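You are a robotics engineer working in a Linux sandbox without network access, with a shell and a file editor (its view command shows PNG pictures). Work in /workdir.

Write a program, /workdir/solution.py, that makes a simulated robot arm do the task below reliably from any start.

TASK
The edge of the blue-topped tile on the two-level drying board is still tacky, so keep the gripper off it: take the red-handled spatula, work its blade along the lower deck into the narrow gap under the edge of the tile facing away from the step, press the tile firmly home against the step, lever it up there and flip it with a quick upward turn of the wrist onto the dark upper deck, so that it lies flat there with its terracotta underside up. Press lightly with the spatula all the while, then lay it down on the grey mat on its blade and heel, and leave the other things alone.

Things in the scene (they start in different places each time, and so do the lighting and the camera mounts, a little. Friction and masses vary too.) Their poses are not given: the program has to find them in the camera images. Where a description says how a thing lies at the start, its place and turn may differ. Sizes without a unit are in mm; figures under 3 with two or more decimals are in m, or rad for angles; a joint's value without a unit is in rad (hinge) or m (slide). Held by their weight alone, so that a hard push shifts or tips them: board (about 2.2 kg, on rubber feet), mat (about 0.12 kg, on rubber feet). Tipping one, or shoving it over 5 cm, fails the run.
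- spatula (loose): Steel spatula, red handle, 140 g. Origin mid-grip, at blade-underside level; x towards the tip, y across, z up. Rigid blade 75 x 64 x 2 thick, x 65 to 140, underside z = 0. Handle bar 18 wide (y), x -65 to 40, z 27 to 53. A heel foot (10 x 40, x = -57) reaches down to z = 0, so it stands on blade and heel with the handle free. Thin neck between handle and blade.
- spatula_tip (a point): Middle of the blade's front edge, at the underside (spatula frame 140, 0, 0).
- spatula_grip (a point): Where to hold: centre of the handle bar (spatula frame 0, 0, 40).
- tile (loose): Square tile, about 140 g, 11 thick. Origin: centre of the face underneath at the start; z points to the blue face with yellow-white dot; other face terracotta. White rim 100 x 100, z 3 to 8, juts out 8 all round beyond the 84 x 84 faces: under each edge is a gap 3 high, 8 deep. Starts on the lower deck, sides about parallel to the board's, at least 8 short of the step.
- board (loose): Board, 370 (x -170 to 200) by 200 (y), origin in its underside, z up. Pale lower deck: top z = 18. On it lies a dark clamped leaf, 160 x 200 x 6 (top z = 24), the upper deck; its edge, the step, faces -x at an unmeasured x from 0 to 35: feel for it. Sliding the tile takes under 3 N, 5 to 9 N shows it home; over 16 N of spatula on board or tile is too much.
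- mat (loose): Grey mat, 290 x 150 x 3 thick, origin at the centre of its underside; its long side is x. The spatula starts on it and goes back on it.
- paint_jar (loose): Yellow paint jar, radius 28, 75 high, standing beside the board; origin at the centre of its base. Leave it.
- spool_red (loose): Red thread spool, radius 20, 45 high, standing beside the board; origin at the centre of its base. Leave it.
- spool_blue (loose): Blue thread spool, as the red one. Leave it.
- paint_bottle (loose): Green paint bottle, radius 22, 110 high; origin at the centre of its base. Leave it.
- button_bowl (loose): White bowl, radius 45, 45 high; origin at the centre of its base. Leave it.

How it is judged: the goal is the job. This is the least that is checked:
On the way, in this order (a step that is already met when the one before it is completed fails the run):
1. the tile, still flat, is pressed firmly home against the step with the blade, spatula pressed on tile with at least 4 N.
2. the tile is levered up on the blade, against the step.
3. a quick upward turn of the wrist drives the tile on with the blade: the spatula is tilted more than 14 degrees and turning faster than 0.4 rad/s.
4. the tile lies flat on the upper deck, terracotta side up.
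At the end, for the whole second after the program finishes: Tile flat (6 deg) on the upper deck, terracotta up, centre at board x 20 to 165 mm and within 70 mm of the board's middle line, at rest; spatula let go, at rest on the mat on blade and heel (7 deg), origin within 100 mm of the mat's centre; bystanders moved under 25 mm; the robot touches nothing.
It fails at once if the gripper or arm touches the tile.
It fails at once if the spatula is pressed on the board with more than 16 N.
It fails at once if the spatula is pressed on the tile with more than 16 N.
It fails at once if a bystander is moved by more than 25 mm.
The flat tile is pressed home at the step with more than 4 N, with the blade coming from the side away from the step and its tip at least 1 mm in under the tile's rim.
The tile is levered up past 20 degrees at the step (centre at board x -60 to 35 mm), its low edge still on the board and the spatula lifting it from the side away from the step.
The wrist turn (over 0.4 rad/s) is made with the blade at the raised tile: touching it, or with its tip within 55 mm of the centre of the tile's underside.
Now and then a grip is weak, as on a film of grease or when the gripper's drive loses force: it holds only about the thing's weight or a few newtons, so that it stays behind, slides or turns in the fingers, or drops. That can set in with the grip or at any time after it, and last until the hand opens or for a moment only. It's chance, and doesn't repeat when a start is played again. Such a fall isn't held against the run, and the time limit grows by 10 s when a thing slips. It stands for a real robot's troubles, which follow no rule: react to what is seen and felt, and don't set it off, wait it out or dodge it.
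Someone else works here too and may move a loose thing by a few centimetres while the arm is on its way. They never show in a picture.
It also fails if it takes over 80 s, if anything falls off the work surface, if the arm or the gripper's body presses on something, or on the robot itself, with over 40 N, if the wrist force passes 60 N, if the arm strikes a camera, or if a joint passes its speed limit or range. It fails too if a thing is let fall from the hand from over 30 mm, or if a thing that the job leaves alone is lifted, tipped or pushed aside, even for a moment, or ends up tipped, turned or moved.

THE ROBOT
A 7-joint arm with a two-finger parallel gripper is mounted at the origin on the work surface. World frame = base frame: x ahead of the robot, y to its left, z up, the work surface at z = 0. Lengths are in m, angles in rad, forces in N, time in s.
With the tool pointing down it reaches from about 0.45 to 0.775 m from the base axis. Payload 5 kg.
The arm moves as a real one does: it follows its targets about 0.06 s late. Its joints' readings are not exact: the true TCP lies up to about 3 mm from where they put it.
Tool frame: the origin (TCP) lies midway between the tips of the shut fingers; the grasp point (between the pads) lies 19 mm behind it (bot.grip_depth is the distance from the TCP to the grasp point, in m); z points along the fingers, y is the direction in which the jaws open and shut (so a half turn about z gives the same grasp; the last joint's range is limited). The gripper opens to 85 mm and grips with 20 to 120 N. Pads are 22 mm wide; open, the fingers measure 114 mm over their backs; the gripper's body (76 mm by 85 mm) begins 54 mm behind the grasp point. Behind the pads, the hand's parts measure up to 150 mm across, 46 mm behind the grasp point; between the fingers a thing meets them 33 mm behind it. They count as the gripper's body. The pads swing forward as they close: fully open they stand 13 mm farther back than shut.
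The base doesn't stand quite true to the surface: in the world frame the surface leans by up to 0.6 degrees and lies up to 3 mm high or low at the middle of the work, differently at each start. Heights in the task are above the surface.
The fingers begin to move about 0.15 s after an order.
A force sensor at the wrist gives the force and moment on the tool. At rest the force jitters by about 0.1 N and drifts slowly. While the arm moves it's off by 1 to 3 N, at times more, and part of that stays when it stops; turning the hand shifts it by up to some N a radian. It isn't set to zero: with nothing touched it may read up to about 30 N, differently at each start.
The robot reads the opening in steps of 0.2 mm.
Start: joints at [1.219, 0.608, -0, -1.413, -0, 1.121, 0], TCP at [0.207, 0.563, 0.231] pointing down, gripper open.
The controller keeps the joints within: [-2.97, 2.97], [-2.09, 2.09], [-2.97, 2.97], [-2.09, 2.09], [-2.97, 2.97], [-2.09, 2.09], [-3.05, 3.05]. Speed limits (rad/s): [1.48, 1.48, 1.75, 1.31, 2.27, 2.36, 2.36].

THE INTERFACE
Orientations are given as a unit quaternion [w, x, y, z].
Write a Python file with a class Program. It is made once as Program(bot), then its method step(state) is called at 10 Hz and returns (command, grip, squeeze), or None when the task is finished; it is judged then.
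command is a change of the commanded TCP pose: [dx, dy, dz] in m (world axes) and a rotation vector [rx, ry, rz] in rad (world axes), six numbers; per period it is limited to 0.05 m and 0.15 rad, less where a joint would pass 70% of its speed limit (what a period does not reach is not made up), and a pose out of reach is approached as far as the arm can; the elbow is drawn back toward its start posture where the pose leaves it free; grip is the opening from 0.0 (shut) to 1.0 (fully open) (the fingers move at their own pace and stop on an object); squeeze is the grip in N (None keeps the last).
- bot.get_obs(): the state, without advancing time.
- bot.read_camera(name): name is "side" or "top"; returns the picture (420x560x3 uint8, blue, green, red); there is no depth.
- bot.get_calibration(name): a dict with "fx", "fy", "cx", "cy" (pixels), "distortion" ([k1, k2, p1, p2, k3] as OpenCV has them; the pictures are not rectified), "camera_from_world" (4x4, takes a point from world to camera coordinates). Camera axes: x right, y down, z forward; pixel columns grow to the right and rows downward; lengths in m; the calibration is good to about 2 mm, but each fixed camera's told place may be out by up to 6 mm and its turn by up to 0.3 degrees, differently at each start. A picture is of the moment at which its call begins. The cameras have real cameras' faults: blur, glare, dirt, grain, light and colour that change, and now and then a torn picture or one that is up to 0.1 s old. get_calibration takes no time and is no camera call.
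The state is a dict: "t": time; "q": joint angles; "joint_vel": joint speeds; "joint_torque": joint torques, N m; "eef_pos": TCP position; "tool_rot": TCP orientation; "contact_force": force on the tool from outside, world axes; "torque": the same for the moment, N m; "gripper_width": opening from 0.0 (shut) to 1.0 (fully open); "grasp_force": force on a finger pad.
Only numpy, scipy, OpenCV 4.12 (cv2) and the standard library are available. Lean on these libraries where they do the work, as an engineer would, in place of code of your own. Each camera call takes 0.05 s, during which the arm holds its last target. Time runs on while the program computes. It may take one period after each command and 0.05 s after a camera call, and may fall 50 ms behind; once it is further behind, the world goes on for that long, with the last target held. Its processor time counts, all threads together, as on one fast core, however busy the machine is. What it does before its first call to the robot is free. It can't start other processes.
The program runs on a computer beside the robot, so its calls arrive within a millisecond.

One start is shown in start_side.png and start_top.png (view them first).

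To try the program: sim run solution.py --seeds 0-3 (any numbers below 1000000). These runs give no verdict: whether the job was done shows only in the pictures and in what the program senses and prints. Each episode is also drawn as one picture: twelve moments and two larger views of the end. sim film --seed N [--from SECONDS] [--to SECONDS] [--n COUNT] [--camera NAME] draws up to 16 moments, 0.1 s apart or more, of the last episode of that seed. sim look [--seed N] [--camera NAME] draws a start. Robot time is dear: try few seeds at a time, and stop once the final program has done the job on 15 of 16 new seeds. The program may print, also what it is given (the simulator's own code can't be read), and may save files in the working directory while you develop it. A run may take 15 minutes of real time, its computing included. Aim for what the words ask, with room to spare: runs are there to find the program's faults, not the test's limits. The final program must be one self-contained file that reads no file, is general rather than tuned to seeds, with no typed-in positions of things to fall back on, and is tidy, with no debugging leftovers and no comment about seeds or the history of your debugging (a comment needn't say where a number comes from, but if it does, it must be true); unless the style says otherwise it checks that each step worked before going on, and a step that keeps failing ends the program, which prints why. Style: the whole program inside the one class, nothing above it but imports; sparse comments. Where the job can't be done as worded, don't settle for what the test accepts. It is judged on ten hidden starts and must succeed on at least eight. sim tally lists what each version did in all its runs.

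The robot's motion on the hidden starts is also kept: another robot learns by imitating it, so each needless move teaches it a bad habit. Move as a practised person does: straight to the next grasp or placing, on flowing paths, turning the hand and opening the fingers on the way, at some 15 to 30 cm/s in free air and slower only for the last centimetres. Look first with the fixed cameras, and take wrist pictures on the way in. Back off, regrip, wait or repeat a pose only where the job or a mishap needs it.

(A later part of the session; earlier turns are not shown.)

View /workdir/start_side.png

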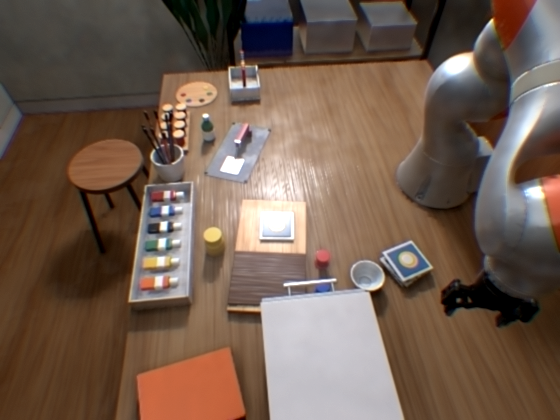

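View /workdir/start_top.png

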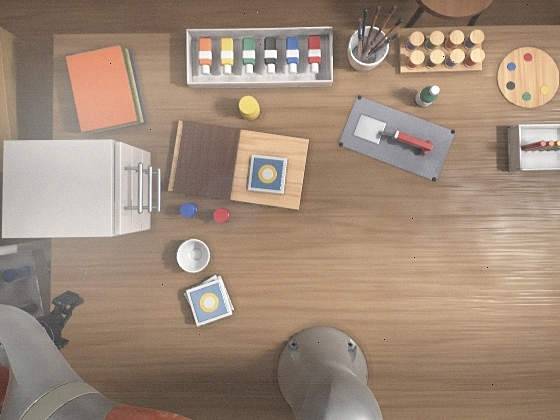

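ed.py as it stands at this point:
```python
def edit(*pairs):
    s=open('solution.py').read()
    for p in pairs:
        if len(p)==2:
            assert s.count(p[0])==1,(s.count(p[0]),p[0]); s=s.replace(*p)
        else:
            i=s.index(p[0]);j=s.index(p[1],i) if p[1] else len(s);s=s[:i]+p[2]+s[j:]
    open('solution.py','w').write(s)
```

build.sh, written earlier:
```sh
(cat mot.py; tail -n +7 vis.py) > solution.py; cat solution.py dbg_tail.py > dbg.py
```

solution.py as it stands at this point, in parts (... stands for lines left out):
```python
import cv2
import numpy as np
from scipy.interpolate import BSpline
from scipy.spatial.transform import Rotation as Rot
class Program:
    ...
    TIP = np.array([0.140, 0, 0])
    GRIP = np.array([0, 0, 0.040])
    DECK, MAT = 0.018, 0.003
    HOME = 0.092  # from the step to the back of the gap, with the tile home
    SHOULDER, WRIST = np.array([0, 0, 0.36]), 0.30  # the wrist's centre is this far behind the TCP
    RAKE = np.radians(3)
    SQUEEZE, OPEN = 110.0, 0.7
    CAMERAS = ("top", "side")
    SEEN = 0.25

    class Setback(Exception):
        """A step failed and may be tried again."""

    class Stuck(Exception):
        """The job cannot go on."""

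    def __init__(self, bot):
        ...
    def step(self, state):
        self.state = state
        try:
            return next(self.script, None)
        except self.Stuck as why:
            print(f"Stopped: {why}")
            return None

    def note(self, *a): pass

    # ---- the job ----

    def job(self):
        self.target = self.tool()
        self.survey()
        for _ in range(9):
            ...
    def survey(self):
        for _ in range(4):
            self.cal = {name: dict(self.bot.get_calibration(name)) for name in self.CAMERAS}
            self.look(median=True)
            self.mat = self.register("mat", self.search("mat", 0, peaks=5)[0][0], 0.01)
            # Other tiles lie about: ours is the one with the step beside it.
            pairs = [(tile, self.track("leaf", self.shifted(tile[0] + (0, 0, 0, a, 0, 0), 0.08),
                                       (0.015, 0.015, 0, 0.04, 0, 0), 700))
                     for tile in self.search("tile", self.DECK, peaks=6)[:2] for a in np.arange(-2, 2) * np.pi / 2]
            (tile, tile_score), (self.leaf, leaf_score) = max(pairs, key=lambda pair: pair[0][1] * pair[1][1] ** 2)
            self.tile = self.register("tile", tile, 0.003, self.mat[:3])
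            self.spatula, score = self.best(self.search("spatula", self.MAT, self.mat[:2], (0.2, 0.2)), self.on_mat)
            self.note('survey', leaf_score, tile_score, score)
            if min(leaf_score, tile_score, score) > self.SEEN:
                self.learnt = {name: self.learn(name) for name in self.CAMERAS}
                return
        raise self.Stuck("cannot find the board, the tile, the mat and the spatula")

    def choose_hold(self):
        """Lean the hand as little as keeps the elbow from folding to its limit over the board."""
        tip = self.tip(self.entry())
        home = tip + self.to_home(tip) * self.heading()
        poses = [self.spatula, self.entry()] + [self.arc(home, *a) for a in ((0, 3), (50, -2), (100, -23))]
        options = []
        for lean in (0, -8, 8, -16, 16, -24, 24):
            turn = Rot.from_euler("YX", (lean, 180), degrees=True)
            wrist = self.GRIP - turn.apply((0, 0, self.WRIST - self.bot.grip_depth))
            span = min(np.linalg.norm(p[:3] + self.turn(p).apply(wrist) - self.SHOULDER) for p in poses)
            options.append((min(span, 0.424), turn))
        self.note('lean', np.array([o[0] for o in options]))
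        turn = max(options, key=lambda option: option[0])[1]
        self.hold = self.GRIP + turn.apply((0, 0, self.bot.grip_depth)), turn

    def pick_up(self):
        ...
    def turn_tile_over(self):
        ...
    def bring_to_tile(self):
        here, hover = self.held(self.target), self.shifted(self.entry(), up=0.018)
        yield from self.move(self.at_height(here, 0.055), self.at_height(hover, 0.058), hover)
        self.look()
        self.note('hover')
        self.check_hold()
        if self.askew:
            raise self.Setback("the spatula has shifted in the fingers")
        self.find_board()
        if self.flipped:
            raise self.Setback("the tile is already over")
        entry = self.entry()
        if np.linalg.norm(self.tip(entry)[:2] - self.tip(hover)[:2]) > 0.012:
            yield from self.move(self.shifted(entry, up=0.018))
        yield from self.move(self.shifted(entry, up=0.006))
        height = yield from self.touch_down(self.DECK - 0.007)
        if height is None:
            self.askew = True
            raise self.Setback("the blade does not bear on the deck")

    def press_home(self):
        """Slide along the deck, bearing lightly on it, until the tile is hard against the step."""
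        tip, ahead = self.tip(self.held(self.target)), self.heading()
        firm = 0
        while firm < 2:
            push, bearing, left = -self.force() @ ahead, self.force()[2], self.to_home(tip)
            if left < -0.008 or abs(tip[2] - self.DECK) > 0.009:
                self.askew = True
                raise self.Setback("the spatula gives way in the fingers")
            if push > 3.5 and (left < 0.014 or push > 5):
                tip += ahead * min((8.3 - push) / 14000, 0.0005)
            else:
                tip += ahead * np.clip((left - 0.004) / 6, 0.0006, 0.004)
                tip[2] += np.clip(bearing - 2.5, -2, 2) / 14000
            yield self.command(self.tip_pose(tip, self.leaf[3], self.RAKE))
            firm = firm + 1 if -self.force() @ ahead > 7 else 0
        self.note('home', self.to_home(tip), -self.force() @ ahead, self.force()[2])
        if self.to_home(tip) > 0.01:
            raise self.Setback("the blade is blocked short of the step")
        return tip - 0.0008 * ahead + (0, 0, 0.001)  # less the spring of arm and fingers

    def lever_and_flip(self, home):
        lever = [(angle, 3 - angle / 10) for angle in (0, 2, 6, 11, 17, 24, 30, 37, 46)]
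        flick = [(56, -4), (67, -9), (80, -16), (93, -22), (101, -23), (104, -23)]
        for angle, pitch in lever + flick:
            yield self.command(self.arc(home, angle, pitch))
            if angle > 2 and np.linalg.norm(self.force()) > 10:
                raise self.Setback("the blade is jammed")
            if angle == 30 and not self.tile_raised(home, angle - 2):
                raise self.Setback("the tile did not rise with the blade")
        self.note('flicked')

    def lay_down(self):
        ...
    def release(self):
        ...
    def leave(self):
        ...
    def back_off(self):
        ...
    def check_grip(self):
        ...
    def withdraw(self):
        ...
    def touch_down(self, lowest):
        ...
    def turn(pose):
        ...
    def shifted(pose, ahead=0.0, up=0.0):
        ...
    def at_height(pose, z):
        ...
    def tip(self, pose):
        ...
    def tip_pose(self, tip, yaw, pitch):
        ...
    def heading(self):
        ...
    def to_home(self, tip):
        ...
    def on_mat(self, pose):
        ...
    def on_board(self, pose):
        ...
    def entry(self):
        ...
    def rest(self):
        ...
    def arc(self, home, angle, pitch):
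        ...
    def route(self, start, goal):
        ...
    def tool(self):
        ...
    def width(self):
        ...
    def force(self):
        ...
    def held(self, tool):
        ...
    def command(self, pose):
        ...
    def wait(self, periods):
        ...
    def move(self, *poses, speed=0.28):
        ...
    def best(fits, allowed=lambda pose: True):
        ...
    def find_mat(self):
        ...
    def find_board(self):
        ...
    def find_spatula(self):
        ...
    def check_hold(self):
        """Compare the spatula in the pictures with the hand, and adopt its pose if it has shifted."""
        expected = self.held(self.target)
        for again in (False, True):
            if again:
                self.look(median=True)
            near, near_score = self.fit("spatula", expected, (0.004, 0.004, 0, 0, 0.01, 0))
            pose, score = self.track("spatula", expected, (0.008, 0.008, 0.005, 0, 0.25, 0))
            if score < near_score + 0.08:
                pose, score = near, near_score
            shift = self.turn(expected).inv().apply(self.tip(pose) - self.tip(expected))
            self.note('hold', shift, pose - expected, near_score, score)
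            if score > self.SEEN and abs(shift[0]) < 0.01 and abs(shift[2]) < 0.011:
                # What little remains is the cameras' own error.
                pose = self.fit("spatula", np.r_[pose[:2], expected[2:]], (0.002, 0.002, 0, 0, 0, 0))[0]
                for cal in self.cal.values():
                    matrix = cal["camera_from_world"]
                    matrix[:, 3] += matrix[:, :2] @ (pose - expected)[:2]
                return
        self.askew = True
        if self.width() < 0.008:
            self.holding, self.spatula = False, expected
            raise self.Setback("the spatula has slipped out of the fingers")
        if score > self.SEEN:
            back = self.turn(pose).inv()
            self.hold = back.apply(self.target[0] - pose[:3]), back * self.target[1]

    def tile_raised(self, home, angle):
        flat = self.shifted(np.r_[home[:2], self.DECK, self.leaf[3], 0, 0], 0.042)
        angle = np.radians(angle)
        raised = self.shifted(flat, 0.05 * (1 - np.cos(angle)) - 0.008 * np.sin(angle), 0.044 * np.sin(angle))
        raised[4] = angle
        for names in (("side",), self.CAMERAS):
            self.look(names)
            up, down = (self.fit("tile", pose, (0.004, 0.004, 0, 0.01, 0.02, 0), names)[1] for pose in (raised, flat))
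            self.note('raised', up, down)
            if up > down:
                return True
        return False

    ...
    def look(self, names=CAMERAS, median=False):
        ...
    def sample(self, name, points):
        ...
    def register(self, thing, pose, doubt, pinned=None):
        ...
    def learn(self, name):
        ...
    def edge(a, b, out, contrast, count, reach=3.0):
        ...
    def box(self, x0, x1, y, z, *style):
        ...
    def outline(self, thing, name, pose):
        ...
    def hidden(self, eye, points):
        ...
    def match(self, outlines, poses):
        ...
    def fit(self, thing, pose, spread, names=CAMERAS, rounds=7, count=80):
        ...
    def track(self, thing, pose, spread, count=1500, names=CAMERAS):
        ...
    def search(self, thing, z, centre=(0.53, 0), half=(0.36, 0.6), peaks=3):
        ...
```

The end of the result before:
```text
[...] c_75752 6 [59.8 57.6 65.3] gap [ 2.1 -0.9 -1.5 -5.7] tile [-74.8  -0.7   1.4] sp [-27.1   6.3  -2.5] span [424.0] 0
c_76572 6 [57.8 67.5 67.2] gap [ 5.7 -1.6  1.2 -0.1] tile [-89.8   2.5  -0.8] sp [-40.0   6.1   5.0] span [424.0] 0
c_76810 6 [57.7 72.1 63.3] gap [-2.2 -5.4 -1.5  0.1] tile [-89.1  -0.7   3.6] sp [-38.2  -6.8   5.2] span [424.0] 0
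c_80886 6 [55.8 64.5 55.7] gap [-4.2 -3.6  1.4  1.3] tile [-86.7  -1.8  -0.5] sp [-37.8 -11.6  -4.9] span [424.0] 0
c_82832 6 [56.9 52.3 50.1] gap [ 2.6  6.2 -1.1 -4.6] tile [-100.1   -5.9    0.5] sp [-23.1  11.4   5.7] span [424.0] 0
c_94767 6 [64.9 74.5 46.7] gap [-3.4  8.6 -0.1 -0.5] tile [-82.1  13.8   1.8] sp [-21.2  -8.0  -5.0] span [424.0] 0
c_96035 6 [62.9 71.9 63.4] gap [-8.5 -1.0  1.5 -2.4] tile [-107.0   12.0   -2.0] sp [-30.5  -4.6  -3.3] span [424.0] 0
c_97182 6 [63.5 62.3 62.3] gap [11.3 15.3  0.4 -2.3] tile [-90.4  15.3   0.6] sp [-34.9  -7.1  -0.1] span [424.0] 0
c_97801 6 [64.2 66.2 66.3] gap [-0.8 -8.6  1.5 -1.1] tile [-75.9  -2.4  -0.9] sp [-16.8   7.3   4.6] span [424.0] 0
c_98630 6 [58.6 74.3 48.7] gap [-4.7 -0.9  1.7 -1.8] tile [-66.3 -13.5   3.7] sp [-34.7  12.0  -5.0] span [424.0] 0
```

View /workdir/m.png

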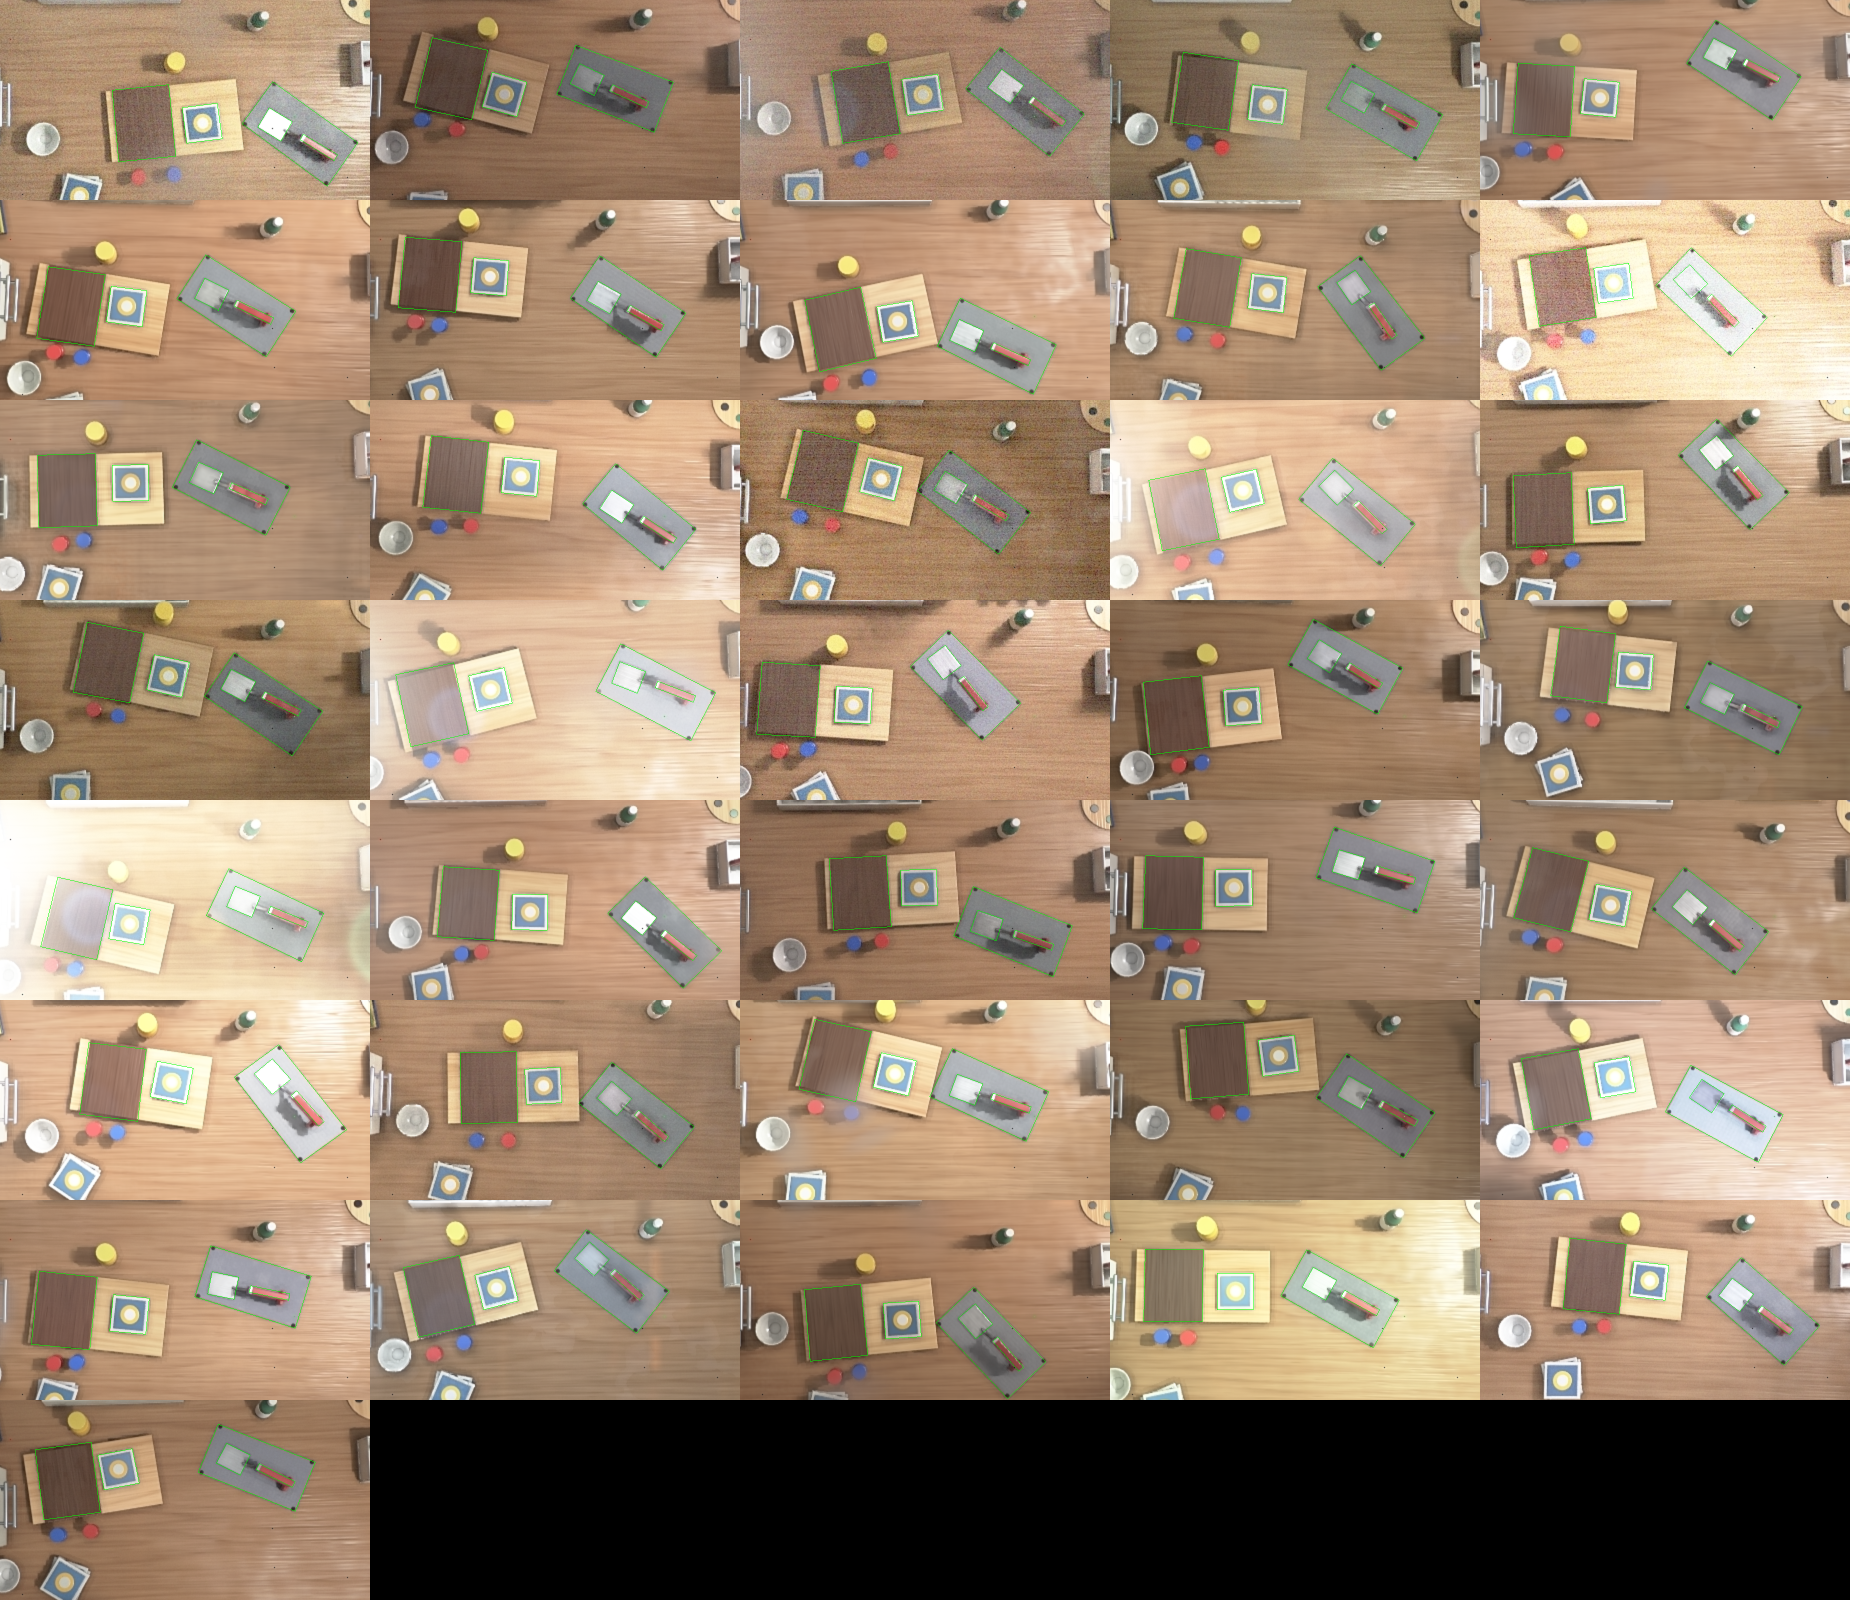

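```bash
cd /workdir; python3 - <<'E'
from ed import edit
edit(('(left - 0.004) / 6','(left - 0.005) / 5'),('if self.to_home(tip) > 0.01:','if self.to_home(tip) > 0.012:'))
s=open('drop.py').read();open('h2.py','w').write(s[s.index('_B2=Program'):])
E
cat > flt.sh <<'E'
grep -v -E "gap |lean|find spatula|gripped|hover|over mat|open|flicked|drawn| mat \[" | sed -E 's/([0-9]\.[0-9]{4})[0-9]+/\1/g'
E
sh build.sh; cat dbg.py h2.py > drop.py; sim run drop.py --seeds 5 | sh flt.sh; sim run dbg.py --seeds 21,25 | sh flt.sh
```

```text
seed 5: ran (32.85 s, 0.65 s of it while the program computed)
  peaks (forces smoothed over 0.04 s; joint_speed as a share of its limit): {'wrist_N': 20.98, 'joint_speed': 0.46}
  printed:
    0.0 survey 0.5576 0.6450 0.5571
    4.6 familiar [-0.0022  0.0017 -0.     -0.0294  0.      0.    ] 0.7445
    7.4 hold [-0.0034  0.0044  0.0012] [-0.0037 -0.0041  0.      0.     -0.0097  0.    ] 0.5022 0.5022
    7.4 leaf [ 0.003   0.0048  0.     -0.0064  0.      0.    ] 0.5361
    7.4 tile [ 0.0037  0.0041 -0.     -0.0009  0.      0.    ] 0.6339 over [ 0.0428 -0.0417  0.006 ] 0.1344
    8.8 touch 0.0180 [-0.0926 -0.699   3.4357]
    12.0 home -0.0003 7.6461 4.2907
    12.7 raised 0.6588 0.5068
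       arc 10/-2/96.2/-0.4 15/-2/96.3/-0.9 21/-1/96.2/-0.8 27/-0/96.4/-1.2 34/0/96.4/-1.7 42/1/96.5/-1.0 51/3/96.7/-0.1
    13.2 s: the grip has gone weak
    13.9 hold [ 0.0116 -0.0057  0.0385] [ 0.0028  0.0174  0.0002 -0.     -0.2659  0.    ] 0.4060 0.5695
    13.9 hold [ 0.0118 -0.0039  0.0368] [ 0.0013  0.0158  0.0068  0.     -0.2064  0.    ] 0.4121 0.5654
    16.1 hold [0.0069 0.0024 0.007 ] [ 0.0014  0.0074  0.      0.     -0.0474  0.    ] 0.3759 0.3759
    18.1 touch 0.0008 [-0.2172 -0.68    3.2352]
    18.9 leaf [-0.0015 -0.0101  0.      0.0052  0.      0.    ] 0.4757
    18.9 tile [-0.0064  0.0241  0.      0.0206  0.      0.    ] 0.5842 over [0.0391 0.0004 0.006 ] 0.1618
    18.9 familiar [-0.0046  0.0011  0.     -0.0144  0.      0.    ] 0.6189
    21.3 hold [-0.008   0.0012  0.0008] [-0.0001 -0.0068  0.0141  0.      0.0924  0.    ] 0.4553 0.5434
    21.3 leaf [0.001  0.0079 0.     0.0002 0.     0.    ] 0.4738
    21.3 tile [0.0006 0.0078 0.     0.0034 0.     0.    ] 0.6388 over [0.0393 0.0011 0.006 ] 0.1599
    22.7 touch 0.0185 [-0.5231 -0.2293  2.2827]
    25.2 home -0.0013 8.2184 4.5564
    25.9 raised 0.6531 0.4682
       arc 10/-2/96.2/-1.0 15/-2/96.2/-0.5 21/-1/96.2/-1.0 27/-0/96.3/-1.0 34/0/96.4/-0.1 42/1/96.4/-0.3 51/3/96.6/0.3 62/7/96.7/0.1 74/13/96.9/-2.7 87/19/97.6/-0.6 97/23/98.4/-1.0 103/23/99.4/0.0
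    28.8 hold [0.0077 0.0004 0.0082] [ 0.0036  0.0071 -0.     -0.     -0.0558  0.    ] 0.3570 0.3570
    29.8 touch 0.0019 [-0.9404 -0.5001  2.0741]
    30.6 leaf [-0.0042 -0.0056  0.     -0.0001  0.      0.    ] 0.3615
    30.6 tile [-0.0478 -0.0929  0.     -0.0102  0.      0.    ] 0.1330 over [ 0.0518 -0.0022  0.006 ] 0.6290
    31.4 familiar [-0.0016  0.0009  0.      0.0047  0.      0.    ] 0.7741
    Done: tile flipped, spatula back on the mat
    /workdir/data/r_19392.pkl
1 run
seed 21: ran (19.82 s, 0.57 s of it while the program computed)
  peaks (forces smoothed over 0.04 s; joint_speed as a share of its limit): {'wrist_N': 10.36, 'joint_speed': 0.54}
  printed:
    0.0 survey 0.6106 0.4480 0.6709
    5.0 familiar [-0.0018  0.0036 -0.     -0.0324  0.      0.    ] 0.7312
    7.9 hold [-0.0031  0.0004 -0.002 ] [-0.001  -0.0029 -0.      0.      0.013   0.    ] 0.5881 0.5881
    7.9 leaf [ 0.0034  0.0012  0.     -0.0072  0.      0.    ] 0.5636
    7.9 tile [ 0.0002  0.0044 -0.     -0.0144  0.      0.    ] 0.4109 over [0.0119 0.0114 0.006 ] 0.0822
    9.7 touch 0.0144 [ 0.144  -0.0533  2.7403]
    11.8 home 0.0054 8.1829 5.3309
    12.5 raised 0.5928 0.4506
       arc 10/-2/96.2/-0.7 15/-2/96.2/-0.6 21/-1/96.2/-0.8 27/-0/96.3/-0.4 34/0/96.4/-1.1 42/1/96.5/-0.2 52/3/96.6/0.8 62/7/96.7/1.2 74/13/96.8/-0.1 87/19/97.6/-0.2 97/23/98.4/-0.5 103/23/99.4/-0.4
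    15.7 hold [ 0.0027  0.0006 -0.0026] [0.0007 0.0027 0.     0.     0.0197 0.    ] 0.6688 0.6688
    16.7 touch 0.0019 [-0.7464 -0.6017  3.0641]
    17.5 leaf [-0.0022  0.0012  0.      0.0138  0.      0.    ] 0.5057
    17.5 tile [ 0.0107  0.049   0.     -0.085   0.      0.    ] 0.1090 over [ 0.0452 -0.0061  0.006 ] 0.7328
    18.4 familiar [-0.0016 -0.0017  0.      0.0031  0.      0.    ] 0.8454
    Done: tile flipped, spatula back on the mat
    /workdir/data/r_58814.pkl
seed 25: ran (27.89 s, 0.64 s of it while the program computed)
  peaks (forces smoothed over 0.04 s; joint_speed as a share of its limit): {'wrist_N': 9.52, 'joint_speed': 0.6}
  printed:
    0.0 survey 0.5960 0.7239 0.4490
    5.0 familiar [ 0.0003 -0.0001  0.     -0.0027  0.      0.    ] 0.7056
    7.7 hold [ 0.0027  0.0032 -0.    ] [-0.0026  0.0033  0.      0.      0.0014  0.    ] 0.5922 0.5922
    7.7 leaf [ 0.0024 -0.0041  0.     -0.0032  0.      0.    ] 0.6401
    7.7 tile [ 0.0027 -0.0031  0.     -0.002   0.      0.    ] 0.7377 over [0.0405 0.0435 0.006 ] 0.0903
    8.4 s: the grip has gone weak
    8.5 hold [-0.0023  0.0025 -0.0007] [-0.0029 -0.0017  0.      0.      0.0043  0.    ] 0.4656 0.4656
    10.1 hold [ 0.002  -0.0076 -0.03  ] [ 0.0081 -0.0031 -0.0042 -0.      0.1868  0.    ] 0.2716 0.3588
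    10.1 hold [ 0.0033  0.0011 -0.0016] [0.0018 0.003  0.     0.     0.0125 0.    ] 0.2705 0.2705
    11.8 touch 0.0063 [ 0.1659 -0.2011  2.7879]
    13.6 leaf [ 0.0008 -0.0024  0.      0.      0.      0.    ] 0.6569
    13.6 tile [ 0.0008 -0.0027  0.      0.0018  0.      0.    ] 0.7360 over [0.0401 0.0615 0.006 ] 0.1475
    13.6 familiar [-0.    -0.002 -0.    -0.019  0.     0.   ] 0.5769
    16.1 hold [-0.0013 -0.0003 -0.0018] [ 0.     -0.0013  0.      0.      0.0127  0.    ] 0.5812 0.5812
    16.1 leaf [0.0001 0.001  0.     0.0012 0.     0.    ] 0.6461
    16.1 tile [-0.0001  0.0013 -0.      0.0036  0.      0.    ] 0.7433 over [0.0406 0.0368 0.006 ] 0.1120
    17.5 touch 0.0180 [-0.1457 -0.3303  3.4826]
    20.1 home 0.0021 8.5781 4.5867
    20.8 raised 0.6746 0.4752
       arc 10/-2/96.2/-1.2 15/-2/96.2/-0.7 21/-1/96.2/-0.6 27/-0/96.3/-1.1 34/0/96.3/-0.9 42/1/96.5/-0.7 52/3/96.6/-0.7 62/7/96.6/0.0 74/13/96.7/-0.9 87/19/97.5/-1.5 97/23/98.5/-1.5 103/23/99.4/-0.5
    23.8 hold [ 0.0019  0.     -0.0043] [0.0015 0.0013 0.     0.     0.0316 0.    ] 0.2926 0.2926
    24.8 touch 0.0020 [-0.1731  0.3277  2.8092]
    25.6 leaf [-0.0006  0.0009  0.     -0.0012  0.      0.    ] 0.5835
    25.6 tile [ 0.0837  0.0955 -0.     -0.0657  0.      0.    ] 0.1156 over [0.0452 0.0001 0.006 ] 0.7388
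    26.5 familiar [-0.0001 -0.0029 -0.      0.014   0.      0.    ] 0.7377
    Done: tile flipped, spatula back on the mat
    /workdir/data/r_9128.pkl
2 run
```

```bash
cd /workdir; python3 - <<'E'
from ed import edit
edit(
('if score < near_score + 0.08:','if score < max(near_score + (0.08 if self.askew else 0.14), 0.4):'),
('''                # What little remains''','''        self.askew = True
        if self.width()''','''                return
'''),
('''    def tile_raised(''','''    def zero_cameras(self):
        """Shift the calibrations so that the blade is seen where the hand holds it."""
        expected = self.held(self.target)
        seen = self.fit("spatula", expected, (0.004, 0.004, 0, 0, 0, 0))[0]
        for cal in self.cal.values():
            matrix = cal["camera_from_world"]
            matrix[:, 3] += matrix[:, :2] @ (seen - expected)[:2]

    def tile_raised('''),
('''shifted in the fingers")
''','''shifted in the fingers")
        self.zero_cameras()
'''),
('''        height = yield from self.touch_down(self.DECK - 0.007)
        if height is None:''','''        if (yield from self.touch_down(self.DECK - 0.008)) is None:'''),
('abs(tip[2] - self.DECK) > 0.009','abs(tip[2] - self.DECK) > 0.01'),
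('''        return tip - 0.0008''','''        print(f"{self.state['t']:.1f} s: tile home, pushing with {-self.force() @ ahead:.1f} N")
        return tip - 0.0008'''),
('    SEEN = 0.25\n','    SEEN = 0.25  # least match score that counts as found\n'),
('''    def lever_and_flip(self, home):
''','''    def lever_and_flip(self, home):
        """One (tile angle, spatula pitch) pair per period, in degrees."""
'''),
)
s=open('solution.py').read();open('noted.py','w').write(s)
s=s.replace("    def note(self, *a): pass\n\n","")
open('solution.py','w').write(''.join(l for l in s.splitlines(True) if 'self.note(' not in l))
E
sed -n 1,260p solution.py; awk 'length>120' solution.py; sim run solution.py --seeds 200-205
```

```text
import cv2
import numpy as np
from scipy.interpolate import BSpline
from scipy.spatial.transform import Rotation as Rot


class Program:
    """Flips the tile with the spatula.

    A pose is [x, y, z, yaw, pitch, roll]. The hand is steered by the pose of the spatula that it
    holds or would hold; positive pitch is tip down. The leaf's origin is the foot of the step.
    """

    TIP = np.array([0.140, 0, 0])
    GRIP = np.array([0, 0, 0.040])
    DECK, MAT = 0.018, 0.003
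    HOME = 0.092  # from the step to the back of the gap, with the tile home
    SHOULDER, WRIST = np.array([0, 0, 0.36]), 0.30  # the wrist's centre is this far behind the TCP
    RAKE = np.radians(3)
    SQUEEZE, OPEN = 110.0, 0.7
    CAMERAS = ("top", "side")
    SEEN = 0.25  # least match score that counts as found

    class Setback(Exception):
        """A step failed and may be tried again."""

    class Stuck(Exception):
        """The job cannot go on."""

    def __init__(self, bot):
        cv2.setNumThreads(1)
        cv2.cvtColor(np.zeros((2, 2, 3), np.uint8), cv2.COLOR_BGR2Lab)  # builds the Lab tables
        self.bot = bot
        self.rng = np.random.default_rng(0)
        self.image = {}
        self.opening = self.OPEN
        self.holding = self.flipped = False
        self.askew = False  # the grip is not to be trusted: regrip on the mat before working
        self.script = self.job()

    def step(self, state):
        self.state = state
        try:
            return next(self.script, None)
        except self.Stuck as why:
            print(f"Stopped: {why}")
            return None

    # ---- the job ----

    def job(self):
        self.target = self.tool()
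        self.survey()
        for _ in range(9):
            try:
                if not self.holding:
                    yield from self.pick_up()
                if not self.flipped and not self.askew:
                    for command in self.turn_tile_over():
                        yield command
                        self.check_grip()
                yield from self.lay_down()
                if self.flipped:
                    yield from self.leave()
                    print("Done: tile flipped, spatula back on the mat")
                    return
            except self.Setback as why:
                print(f"{self.state['t']:.1f} s: {why}")
                yield from self.back_off()
        if self.holding:
            try:
                yield from self.lay_down()
            except self.Setback as why:
                print(why)
        raise self.Stuck("the steps above kept failing")

    def survey(self):
        for _ in range(4):
            self.cal = {name: dict(self.bot.get_calibration(name)) for name in self.CAMERAS}
            self.look(median=True)
            self.mat = self.register("mat", self.search("mat", 0, peaks=5)[0][0], 0.01)
            # Other tiles lie about: ours is the one with the step beside it.
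            pairs = [(tile, self.track("leaf", self.shifted(tile[0] + (0, 0, 0, a, 0, 0), 0.08),
                                       (0.015, 0.015, 0, 0.04, 0, 0), 700))
                     for tile in self.search("tile", self.DECK, peaks=6)[:2] for a in np.arange(-2, 2) * np.pi / 2]
            (tile, tile_score), (self.leaf, leaf_score) = max(pairs, key=lambda pair: pair[0][1] * pair[1][1] ** 2)
            self.tile = self.register("tile", tile, 0.003, self.mat[:3])
            self.spatula, score = self.best(self.search("spatula", self.MAT, self.mat[:2], (0.2, 0.2)), self.on_mat)
            if min(leaf_score, tile_score, score) > self.SEEN:
                self.learnt = {name: self.learn(name) for name in self.CAMERAS}
                return
        raise self.Stuck("cannot find the board, the tile, the mat and the spatula")

    def choose_hold(self):
        """Lean the hand as little as keeps the elbow from folding to its limit over the board."""
        tip = self.tip(self.entry())
        home = tip + self.to_home(tip) * self.heading()
        poses = [self.spatula, self.entry()] + [self.arc(home, *a) for a in ((0, 3), (50, -2), (100, -23))]
        options = []
        for lean in (0, -8, 8, -16, 16, -24, 24):
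            turn = Rot.from_euler("YX", (lean, 180), degrees=True)
            wrist = self.GRIP - turn.apply((0, 0, self.WRIST - self.bot.grip_depth))
            span = min(np.linalg.norm(p[:3] + self.turn(p).apply(wrist) - self.SHOULDER) for p in poses)
            options.append((min(span, 0.424), turn))
        turn = max(options, key=lambda option: option[0])[1]
        self.hold = self.GRIP + turn.apply((0, 0, self.bot.grip_depth)), turn

    def pick_up(self):
        self.choose_hold()
        self.opening = self.OPEN
        for _ in range(4):
            here = self.held(self.target)
            offset = self.turn(self.spatula).inv().apply(here[:3] - self.spatula[:3])
            if abs(offset[0]) < 0.025 and abs(offset[1]) < 0.01 and offset[2] < 0.06:
                break
            yield from self.move(*self.route(here, self.spatula), self.shifted(self.spatula, up=0.045))
            self.look()
            self.find_spatula()
        else:
            raise self.Setback("the spatula is not where it was seen")
        yield from self.move(self.spatula, speed=0.15)
        self.opening = 0.0
        for _ in range(10):
            yield from self.wait(1)
            if self.state["grasp_force"] > 0.7 * self.SQUEEZE and 0.012 < self.width() < 0.022:
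                break
        else:
            raise self.Setback("no firm grip on the handle")
        self.holding = True
        self.askew = self.tip(self.spatula)[2] > self.MAT + 0.006
        if self.askew:
            yield from self.withdraw()

    def turn_tile_over(self):
        yield from self.bring_to_tile()
        home = yield from self.press_home()
        yield from self.lever_and_flip(home)

    def bring_to_tile(self):
        here, hover = self.held(self.target), self.shifted(self.entry(), up=0.018)
        yield from self.move(self.at_height(here, 0.055), self.at_height(hover, 0.058), hover)
        self.look()
        self.check_hold()
        if self.askew:
            raise self.Setback("the spatula has shifted in the fingers")
        self.zero_cameras()
        self.find_board()
        if self.flipped:
            raise self.Setback("the tile is already over")
        entry = self.entry()
        if np.linalg.norm(self.tip(entry)[:2] - self.tip(hover)[:2]) > 0.012:
            yield from self.move(self.shifted(entry, up=0.018))
        yield from self.move(self.shifted(entry, up=0.006))
        if (yield from self.touch_down(self.DECK - 0.008)) is None:
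            self.askew = True
            raise self.Setback("the blade does not bear on the deck")

    def press_home(self):
        """Slide along the deck, bearing lightly on it, until the tile is hard against the step."""
        tip, ahead = self.tip(self.held(self.target)), self.heading()
        firm = 0
        while firm < 2:
            push, bearing, left = -self.force() @ ahead, self.force()[2], self.to_home(tip)
            if left < -0.008 or abs(tip[2] - self.DECK) > 0.01:
                self.askew = True
                raise self.Setback("the spatula gives way in the fingers")
            if push > 3.5 and (left < 0.014 or push > 5):
                tip += ahead * min((8.3 - push) / 14000, 0.0005)
            else:
                tip += ahead * np.clip((left - 0.005) / 5, 0.0006, 0.004)
                tip[2] += np.clip(bearing - 2.5, -2, 2) / 14000
            yield self.command(self.tip_pose(tip, self.leaf[3], self.RAKE))
            firm = firm + 1 if -self.force() @ ahead > 7 else 0
        if self.to_home(tip) > 0.012:
            raise self.Setback("the blade is blocked short of the step")
        print(f"{self.state['t']:.1f} s: tile home, pushing with {-self.force() @ ahead:.1f} N")
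        return tip - 0.0008 * ahead + (0, 0, 0.001)  # less the spring of arm and fingers

    def lever_and_flip(self, home):
        """One (tile angle, spatula pitch) pair per period, in degrees."""
        lever = [(angle, 3 - angle / 10) for angle in (0, 2, 6, 11, 17, 24, 30, 37, 46)]
        flick = [(56, -4), (67, -9), (80, -16), (93, -22), (101, -23), (104, -23)]
        for angle, pitch in lever + flick:
            yield self.command(self.arc(home, angle, pitch))
            if angle > 2 and np.linalg.norm(self.force()) > 10:
                raise self.Setback("the blade is jammed")
            if angle == 30 and not self.tile_raised(home, angle - 2):
                raise self.Setback("the tile did not rise with the blade")

    def lay_down(self):
        here, rest = self.held(self.target), self.rest()
        height, vias = max(here[2], 0.05), []
        if not self.on_mat(self.at_height(here, self.MAT)):
            vias = [self.at_height(self.shifted(here, ahead=-0.02), height + 0.01), self.at_height(rest, height)]
        yield from self.move(*vias, self.shifted(rest, up=0.012))
        self.look()
        self.check_hold()
        self.find_mat()
        rest = self.rest()
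        yield from self.move(self.shifted(rest, up=0.01 if self.askew else 0.003))
        height = yield from self.touch_down(self.MAT - 0.01)
        if height is not None:
            # Blade and heel together are very stiff, so the heel comes down in shrinking steps.
            sure = not self.askew and abs(height - self.MAT) < 0.002
            tip, pitch = self.tip(self.held(self.target)) + (0, 0, 0.0008), self.RAKE
            while pitch > 0.008:
                pitch -= max(0.003, 0.35 * pitch * sure)
                yield self.command(self.tip_pose(tip, rest[3], pitch))
                if self.force()[2] > 3:
                    break
        self.spatula = np.r_[rest[:2], self.MAT, rest[3], 0, 0]
        yield from self.release()
        self.find_board()
        if not self.flipped:
            self.look()
            self.find_spatula()

    def release(self):
        self.holding, self.opening = False, self.OPEN
        for _ in range(15):
            yield from self.wait(1)
            if self.width() > 0.035:
                return
        raise self.Stuck("the fingers do not open")

    def leave(self):
        yield from self.move(self.shifted(self.held(self.target), up=0.1))
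        self.look()
        self.find_spatula()
        if not self.on_mat(self.spatula):
            raise self.Setback("the spatula is not on the mat")

    def back_off(self):
        """Get clear after a setback and find out where the spatula is."""
        if self.holding:
            try:
                if self.to_home(self.tip(self.held(self.target))) < self.to_home(self.tip(self.entry())) - 0.003:
                    yield from self.withdraw()
                yield from self.wait(1)
                self.look()
                self.check_hold()
                return
            except self.Setback as why:
                print(f"{self.state['t']:.1f} s: {why}")
        yield from self.release()
        here = self.held(self.target)
        yield from self.move(self.at_height(here, max(here[2], 0.09)))
        self.look()
        self.find_spatula()

    def check_grip(self):
        if self.state["grasp_force"] < self.SQUEEZE / 2:
            self.askew = True
            raise self.Setback("the grip has gone weak")

    def withdraw(self):
        here = self.held(self.target)
        yield from self.move(self.shifted(here, -0.025, 0.003), self.shifted(here, -0.03, 0.02), speed=0.15)

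    def touch_down(self, lowest):
seed 200: ran (18.93 s, 0.48 s of it while the program computed)
  peaks (forces smoothed over 0.04 s; joint_speed as a share of its limit): {'wrist_N': 9.29, 'joint_speed': 0.61}
  printed:
    11.4 s: tile home, pushing with 8.3 N
    Done: tile flipped, spatula back on the mat
seed 201: ran (20.31 s, 0.46 s of it while the program computed)
  peaks (forces smoothed over 0.04 s; joint_speed as a share of its limit): {'wrist_N': 10.83, 'joint_speed': 0.7}
  printed:
    12.4 s: tile home, pushing with 9.5 N
    Done: tile flipped, spatula back on the mat
seed 202: ran (19.61 s, 0.46 s of it while the program computed)
  peaks (forces smoothed over 0.04 s; joint_speed as a share of its limit): {'wrist_N': 10.01, 'joint_speed': 0.45}
  printed:
    11.9 s: tile home, pushing with 8.8 N
    Done: tile flipped, spatula back on the mat
seed 203: ran (18.42 s, 0.47 s of it while the program computed)
  peaks (forces smoothed over 0.04 s; joint_speed as a share of its limit): {'wrist_N': 9.3, 'joint_speed': 0.5}
  printed:
    10.9 s: tile home, pushing with 8.8 N
    Done: tile flipped, spatula back on the mat
seed 204: ran (18.43 s, 0.48 s of it while the program computed)
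  peaks (forces smoothed over 0.04 s; joint_speed as a share of its limit): {'wrist_N': 9.56, 'joint_speed': 0.62}
  printed:
    10.9 s: tile home, pushing with 9.0 N
    Done: tile flipped, spatula back on the mat
seed 205: ran (19.72 s, 0.47 s of it while the program computed)
  peaks (forces smoothed over 0.04 s; joint_speed as a share of its limit): {'wrist_N': 9.65, 'joint_speed': 0.7}
  printed:
    12.1 s: tile home, pushing with 8.8 N
    Done: tile flipped, spatula back on the mat
seed 200 drawn, picture: /workdir/pics/film_62_200.png
seed 201 drawn, picture: /workdir/pics/film_62_201.png
seed 202 drawn, picture: /workdir/pics/film_62_202.png
seed 203 drawn, picture: /workdir/pics/film_62_203.png
seed 204 drawn, picture: /workdir/pics/film_62_204.png
seed 205 drawn, picture: /workdir/pics/film_62_205.png
6 run
```

```bash
cd /workdir; cat noted.py dbg_tail.py > dbg.py; sim run dbg.py --seeds 201 | sh flt.sh | grep -E "peaks|arc|home|touch|pkl"; cat > js.py <<'E'
import pickle,glob,os,numpy as np
np.set_printoptions(precision=2,suppress=True,linewidth=200)
L=np.array([1.48,1.48,1.75,1.31,2.27,2.36,2.36])
for f in sorted(glob.glob('data/r_*'),key=os.path.getmtime):
    d=pickle.load(open(f,'rb'));v=np.abs([s['joint_vel'] for s,_ in d['log']])/L
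    i,j=np.unravel_index(v.argmax(),v.shape);n=[(i-k,a) for k,a in d['notes'] if k<=i][-1]
    print(f,'%.2f'%v.max(),'J',j+1,n,'q4 %.2f'%min(s['q'][3] for s,_ in d['log']),v[max(i-3,0):i+4,j])
E
python3 js.py
```

```text
  peaks (forces smoothed over 0.04 s; joint_speed as a share of its limit): {'wrist_N': 10.74, 'joint_speed': 0.7}
    9.2 touch 0.0184 [-0.2452 -0.9363  2.9882]
    12.4 home -0.0010 8.7146 5.2814
    12.4 s: tile home, pushing with 8.7 N
       arc 10/-2/96.2/-1.2 15/-2/96.2/-1.5 21/-1/96.2/-1.2 27/-0/96.3/-1.0 34/0/96.4/-1.3 42/1/96.5/-0.3 51/3/96.6/0.5 62/7/96.6/0.2 74/13/96.6/-1.0 87/19/97.3/-0.6 97/22/98.5/-1.6 103/23/99.3/-0.9
    17.3 touch 0.0019 [-0.6196 -0.1932  2.387 ]
    /workdir/data/r_11562.pkl
data/r_42259.pkl 0.48 J 1 (np.int64(3), 'flip') q4 -1.93 [0.01 0.12 0.38 0.48 0.33 0.03 0.05]
data/r_30780.pkl 0.51 J 1 (np.int64(5), 'raised') q4 -1.93 [0.   0.14 0.38 0.51 0.36 0.03 0.06]
data/r_47173.pkl 0.57 J 1 (np.int64(5), 'raised') q4 -1.91 [0.   0.14 0.4  0.57 0.42 0.04 0.07]
data/r_45943.pkl 0.46 J 1 (np.int64(5), 'raised') q4 -1.90 [0.   0.12 0.35 0.46 0.32 0.04 0.06]
data/r_69651.pkl 0.59 J 1 (np.int64(5), 'raised') q4 -2.03 [0.   0.12 0.37 0.59 0.52 0.03 0.08]
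data/r_12608.pkl 0.46 J 1 (np.int64(5), 'raised') q4 -1.90 [0.   0.12 0.35 0.46 0.31 0.04 0.06]
data/r_3545.pkl 0.59 J 1 (np.int64(5), 'raised') q4 -1.91 [0.   0.14 0.42 0.59 0.44 0.04 0.07]
data/r_106391.pkl 0.59 J 1 (np.int64(5), 'raised') q4 -1.91 [0.   0.15 0.43 0.59 0.43 0.04 0.07]
data/r_37740.pkl 0.44 J 4 (np.int64(5), 'lean') q4 -1.91 [0.14 0.28 0.38 0.44 0.43 0.39 0.35]
data/r_120267.pkl 0.53 J 1 (np.int64(5), 'raised') q4 -1.92 [0.   0.13 0.38 0.53 0.38 0.04 0.07]
data/r_15573.pkl 0.52 J 1 (np.int64(5), 'raised') q4 -1.93 [0.   0.15 0.4  0.52 0.36 0.03 0.06]
data/r_99142.pkl 0.65 J 1 (np.int64(5), 'raised') q4 -2.02 [0.01 0.17 0.47 0.65 0.48 0.04 0.08]
data/r_19392.pkl 0.45 J 4 (np.int64(5), 'lean') q4 -1.92 [0.15 0.28 0.38 0.45 0.44 0.4  0.36]
data/r_58814.pkl 0.54 J 1 (np.int64(5), 'raised') q4 -1.95 [0.   0.13 0.39 0.54 0.4  0.04 0.07]
data/r_9128.pkl 0.60 J 1 (np.int64(5), 'raised') q4 -1.91 [0.   0.15 0.43 0.6  0.43 0.04 0.07]
data/r_11562.pkl 0.70 J 1 (np.int64(5), 'raised') q4 -1.98 [0.01 0.19 0.51 0.7  0.51 0.04 0.08]
```

```bash
cd /workdir; python3 - <<'E'
from ed import edit
edit(('[(56, -4), (67, -9), (80, -16), (93, -22), (101, -23), (104, -23)]','[(55, -4.5), (65, -9.5), (75, -15), (86, -20.5), (96, -23), (102, -23.5), (104, -23.5)]'))
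E
sim run solution.py --seeds 300-307 | sed 's/(forces.*limit)//'
```

```text
seed 300: ran (18.32 s, 0.57 s of it while the program computed)
  peaks : {'wrist_N': 9.01, 'joint_speed': 0.43}
  printed:
    10.8 s: tile home, pushing with 8.4 N
    Done: tile flipped, spatula back on the mat
seed 301: ran (19.09 s, 0.54 s of it while the program computed)
  peaks : {'wrist_N': 11.46, 'joint_speed': 0.52}
  printed:
    11.4 s: tile home, pushing with 9.0 N
    Done: tile flipped, spatula back on the mat
seed 302: ran (31.02 s, 0.67 s of it while the program computed)
  peaks : {'wrist_N': 9.48, 'joint_speed': 0.43}
  printed:
    6.7 s: the grip has gone weak
    11.8 s: the grip has gone weak
    22.8 s: tile home, pushing with 7.9 N
    Done: tile flipped, spatula back on the mat
seed 303: ran (19.42 s, 0.57 s of it while the program computed)
  peaks : {'wrist_N': 9.65, 'joint_speed': 0.54}
  printed:
    11.8 s: tile home, pushing with 9.1 N
    Done: tile flipped, spatula back on the mat
seed 304: ran (20.44 s, 0.49 s of it while the program computed)
  peaks : {'wrist_N': 9.1, 'joint_speed': 0.44}
  printed:
    12.1 s: tile home, pushing with 8.1 N
    Done: tile flipped, spatula back on the mat
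seed 305: ran (19.13 s, 0.48 s of it while the program computed)
  peaks : {'wrist_N': 8.44, 'joint_speed': 0.48}
  printed:
    11.4 s: tile home, pushing with 8.1 N
    Done: tile flipped, spatula back on the mat
seed 306: ran (20.33 s, 0.48 s of it while the program computed)
  peaks : {'wrist_N': 9.17, 'joint_speed': 0.44}
  printed:
    12.6 s: tile home, pushing with 8.2 N
    Done: tile flipped, spatula back on the mat
seed 307: ran (19.67 s, 0.42 s of it while the program computed)
  peaks : {'wrist_N': 12.86, 'joint_speed': 0.47}
  printed:
    11.8 s: tile home, pushing with 7.9 N
    Done: tile flipped, spatula back on the mat
seed 300 drawn, picture: /workdir/pics/film_71_300.png
seed 301 drawn, picture: /workdir/pics/film_71_301.png
seed 302 drawn, picture: /workdir/pics/film_71_302.png
seed 303 drawn, picture: /workdir/pics/film_71_303.png
seed 304 drawn, picture: /workdir/pics/film_71_304.png
seed 305 drawn, picture: /workdir/pics/film_71_305.png
seed 306 drawn, picture: /workdir/pics/film_71_306.png
seed 307 drawn, picture: /workdir/pics/film_71_307.png
8 run
```

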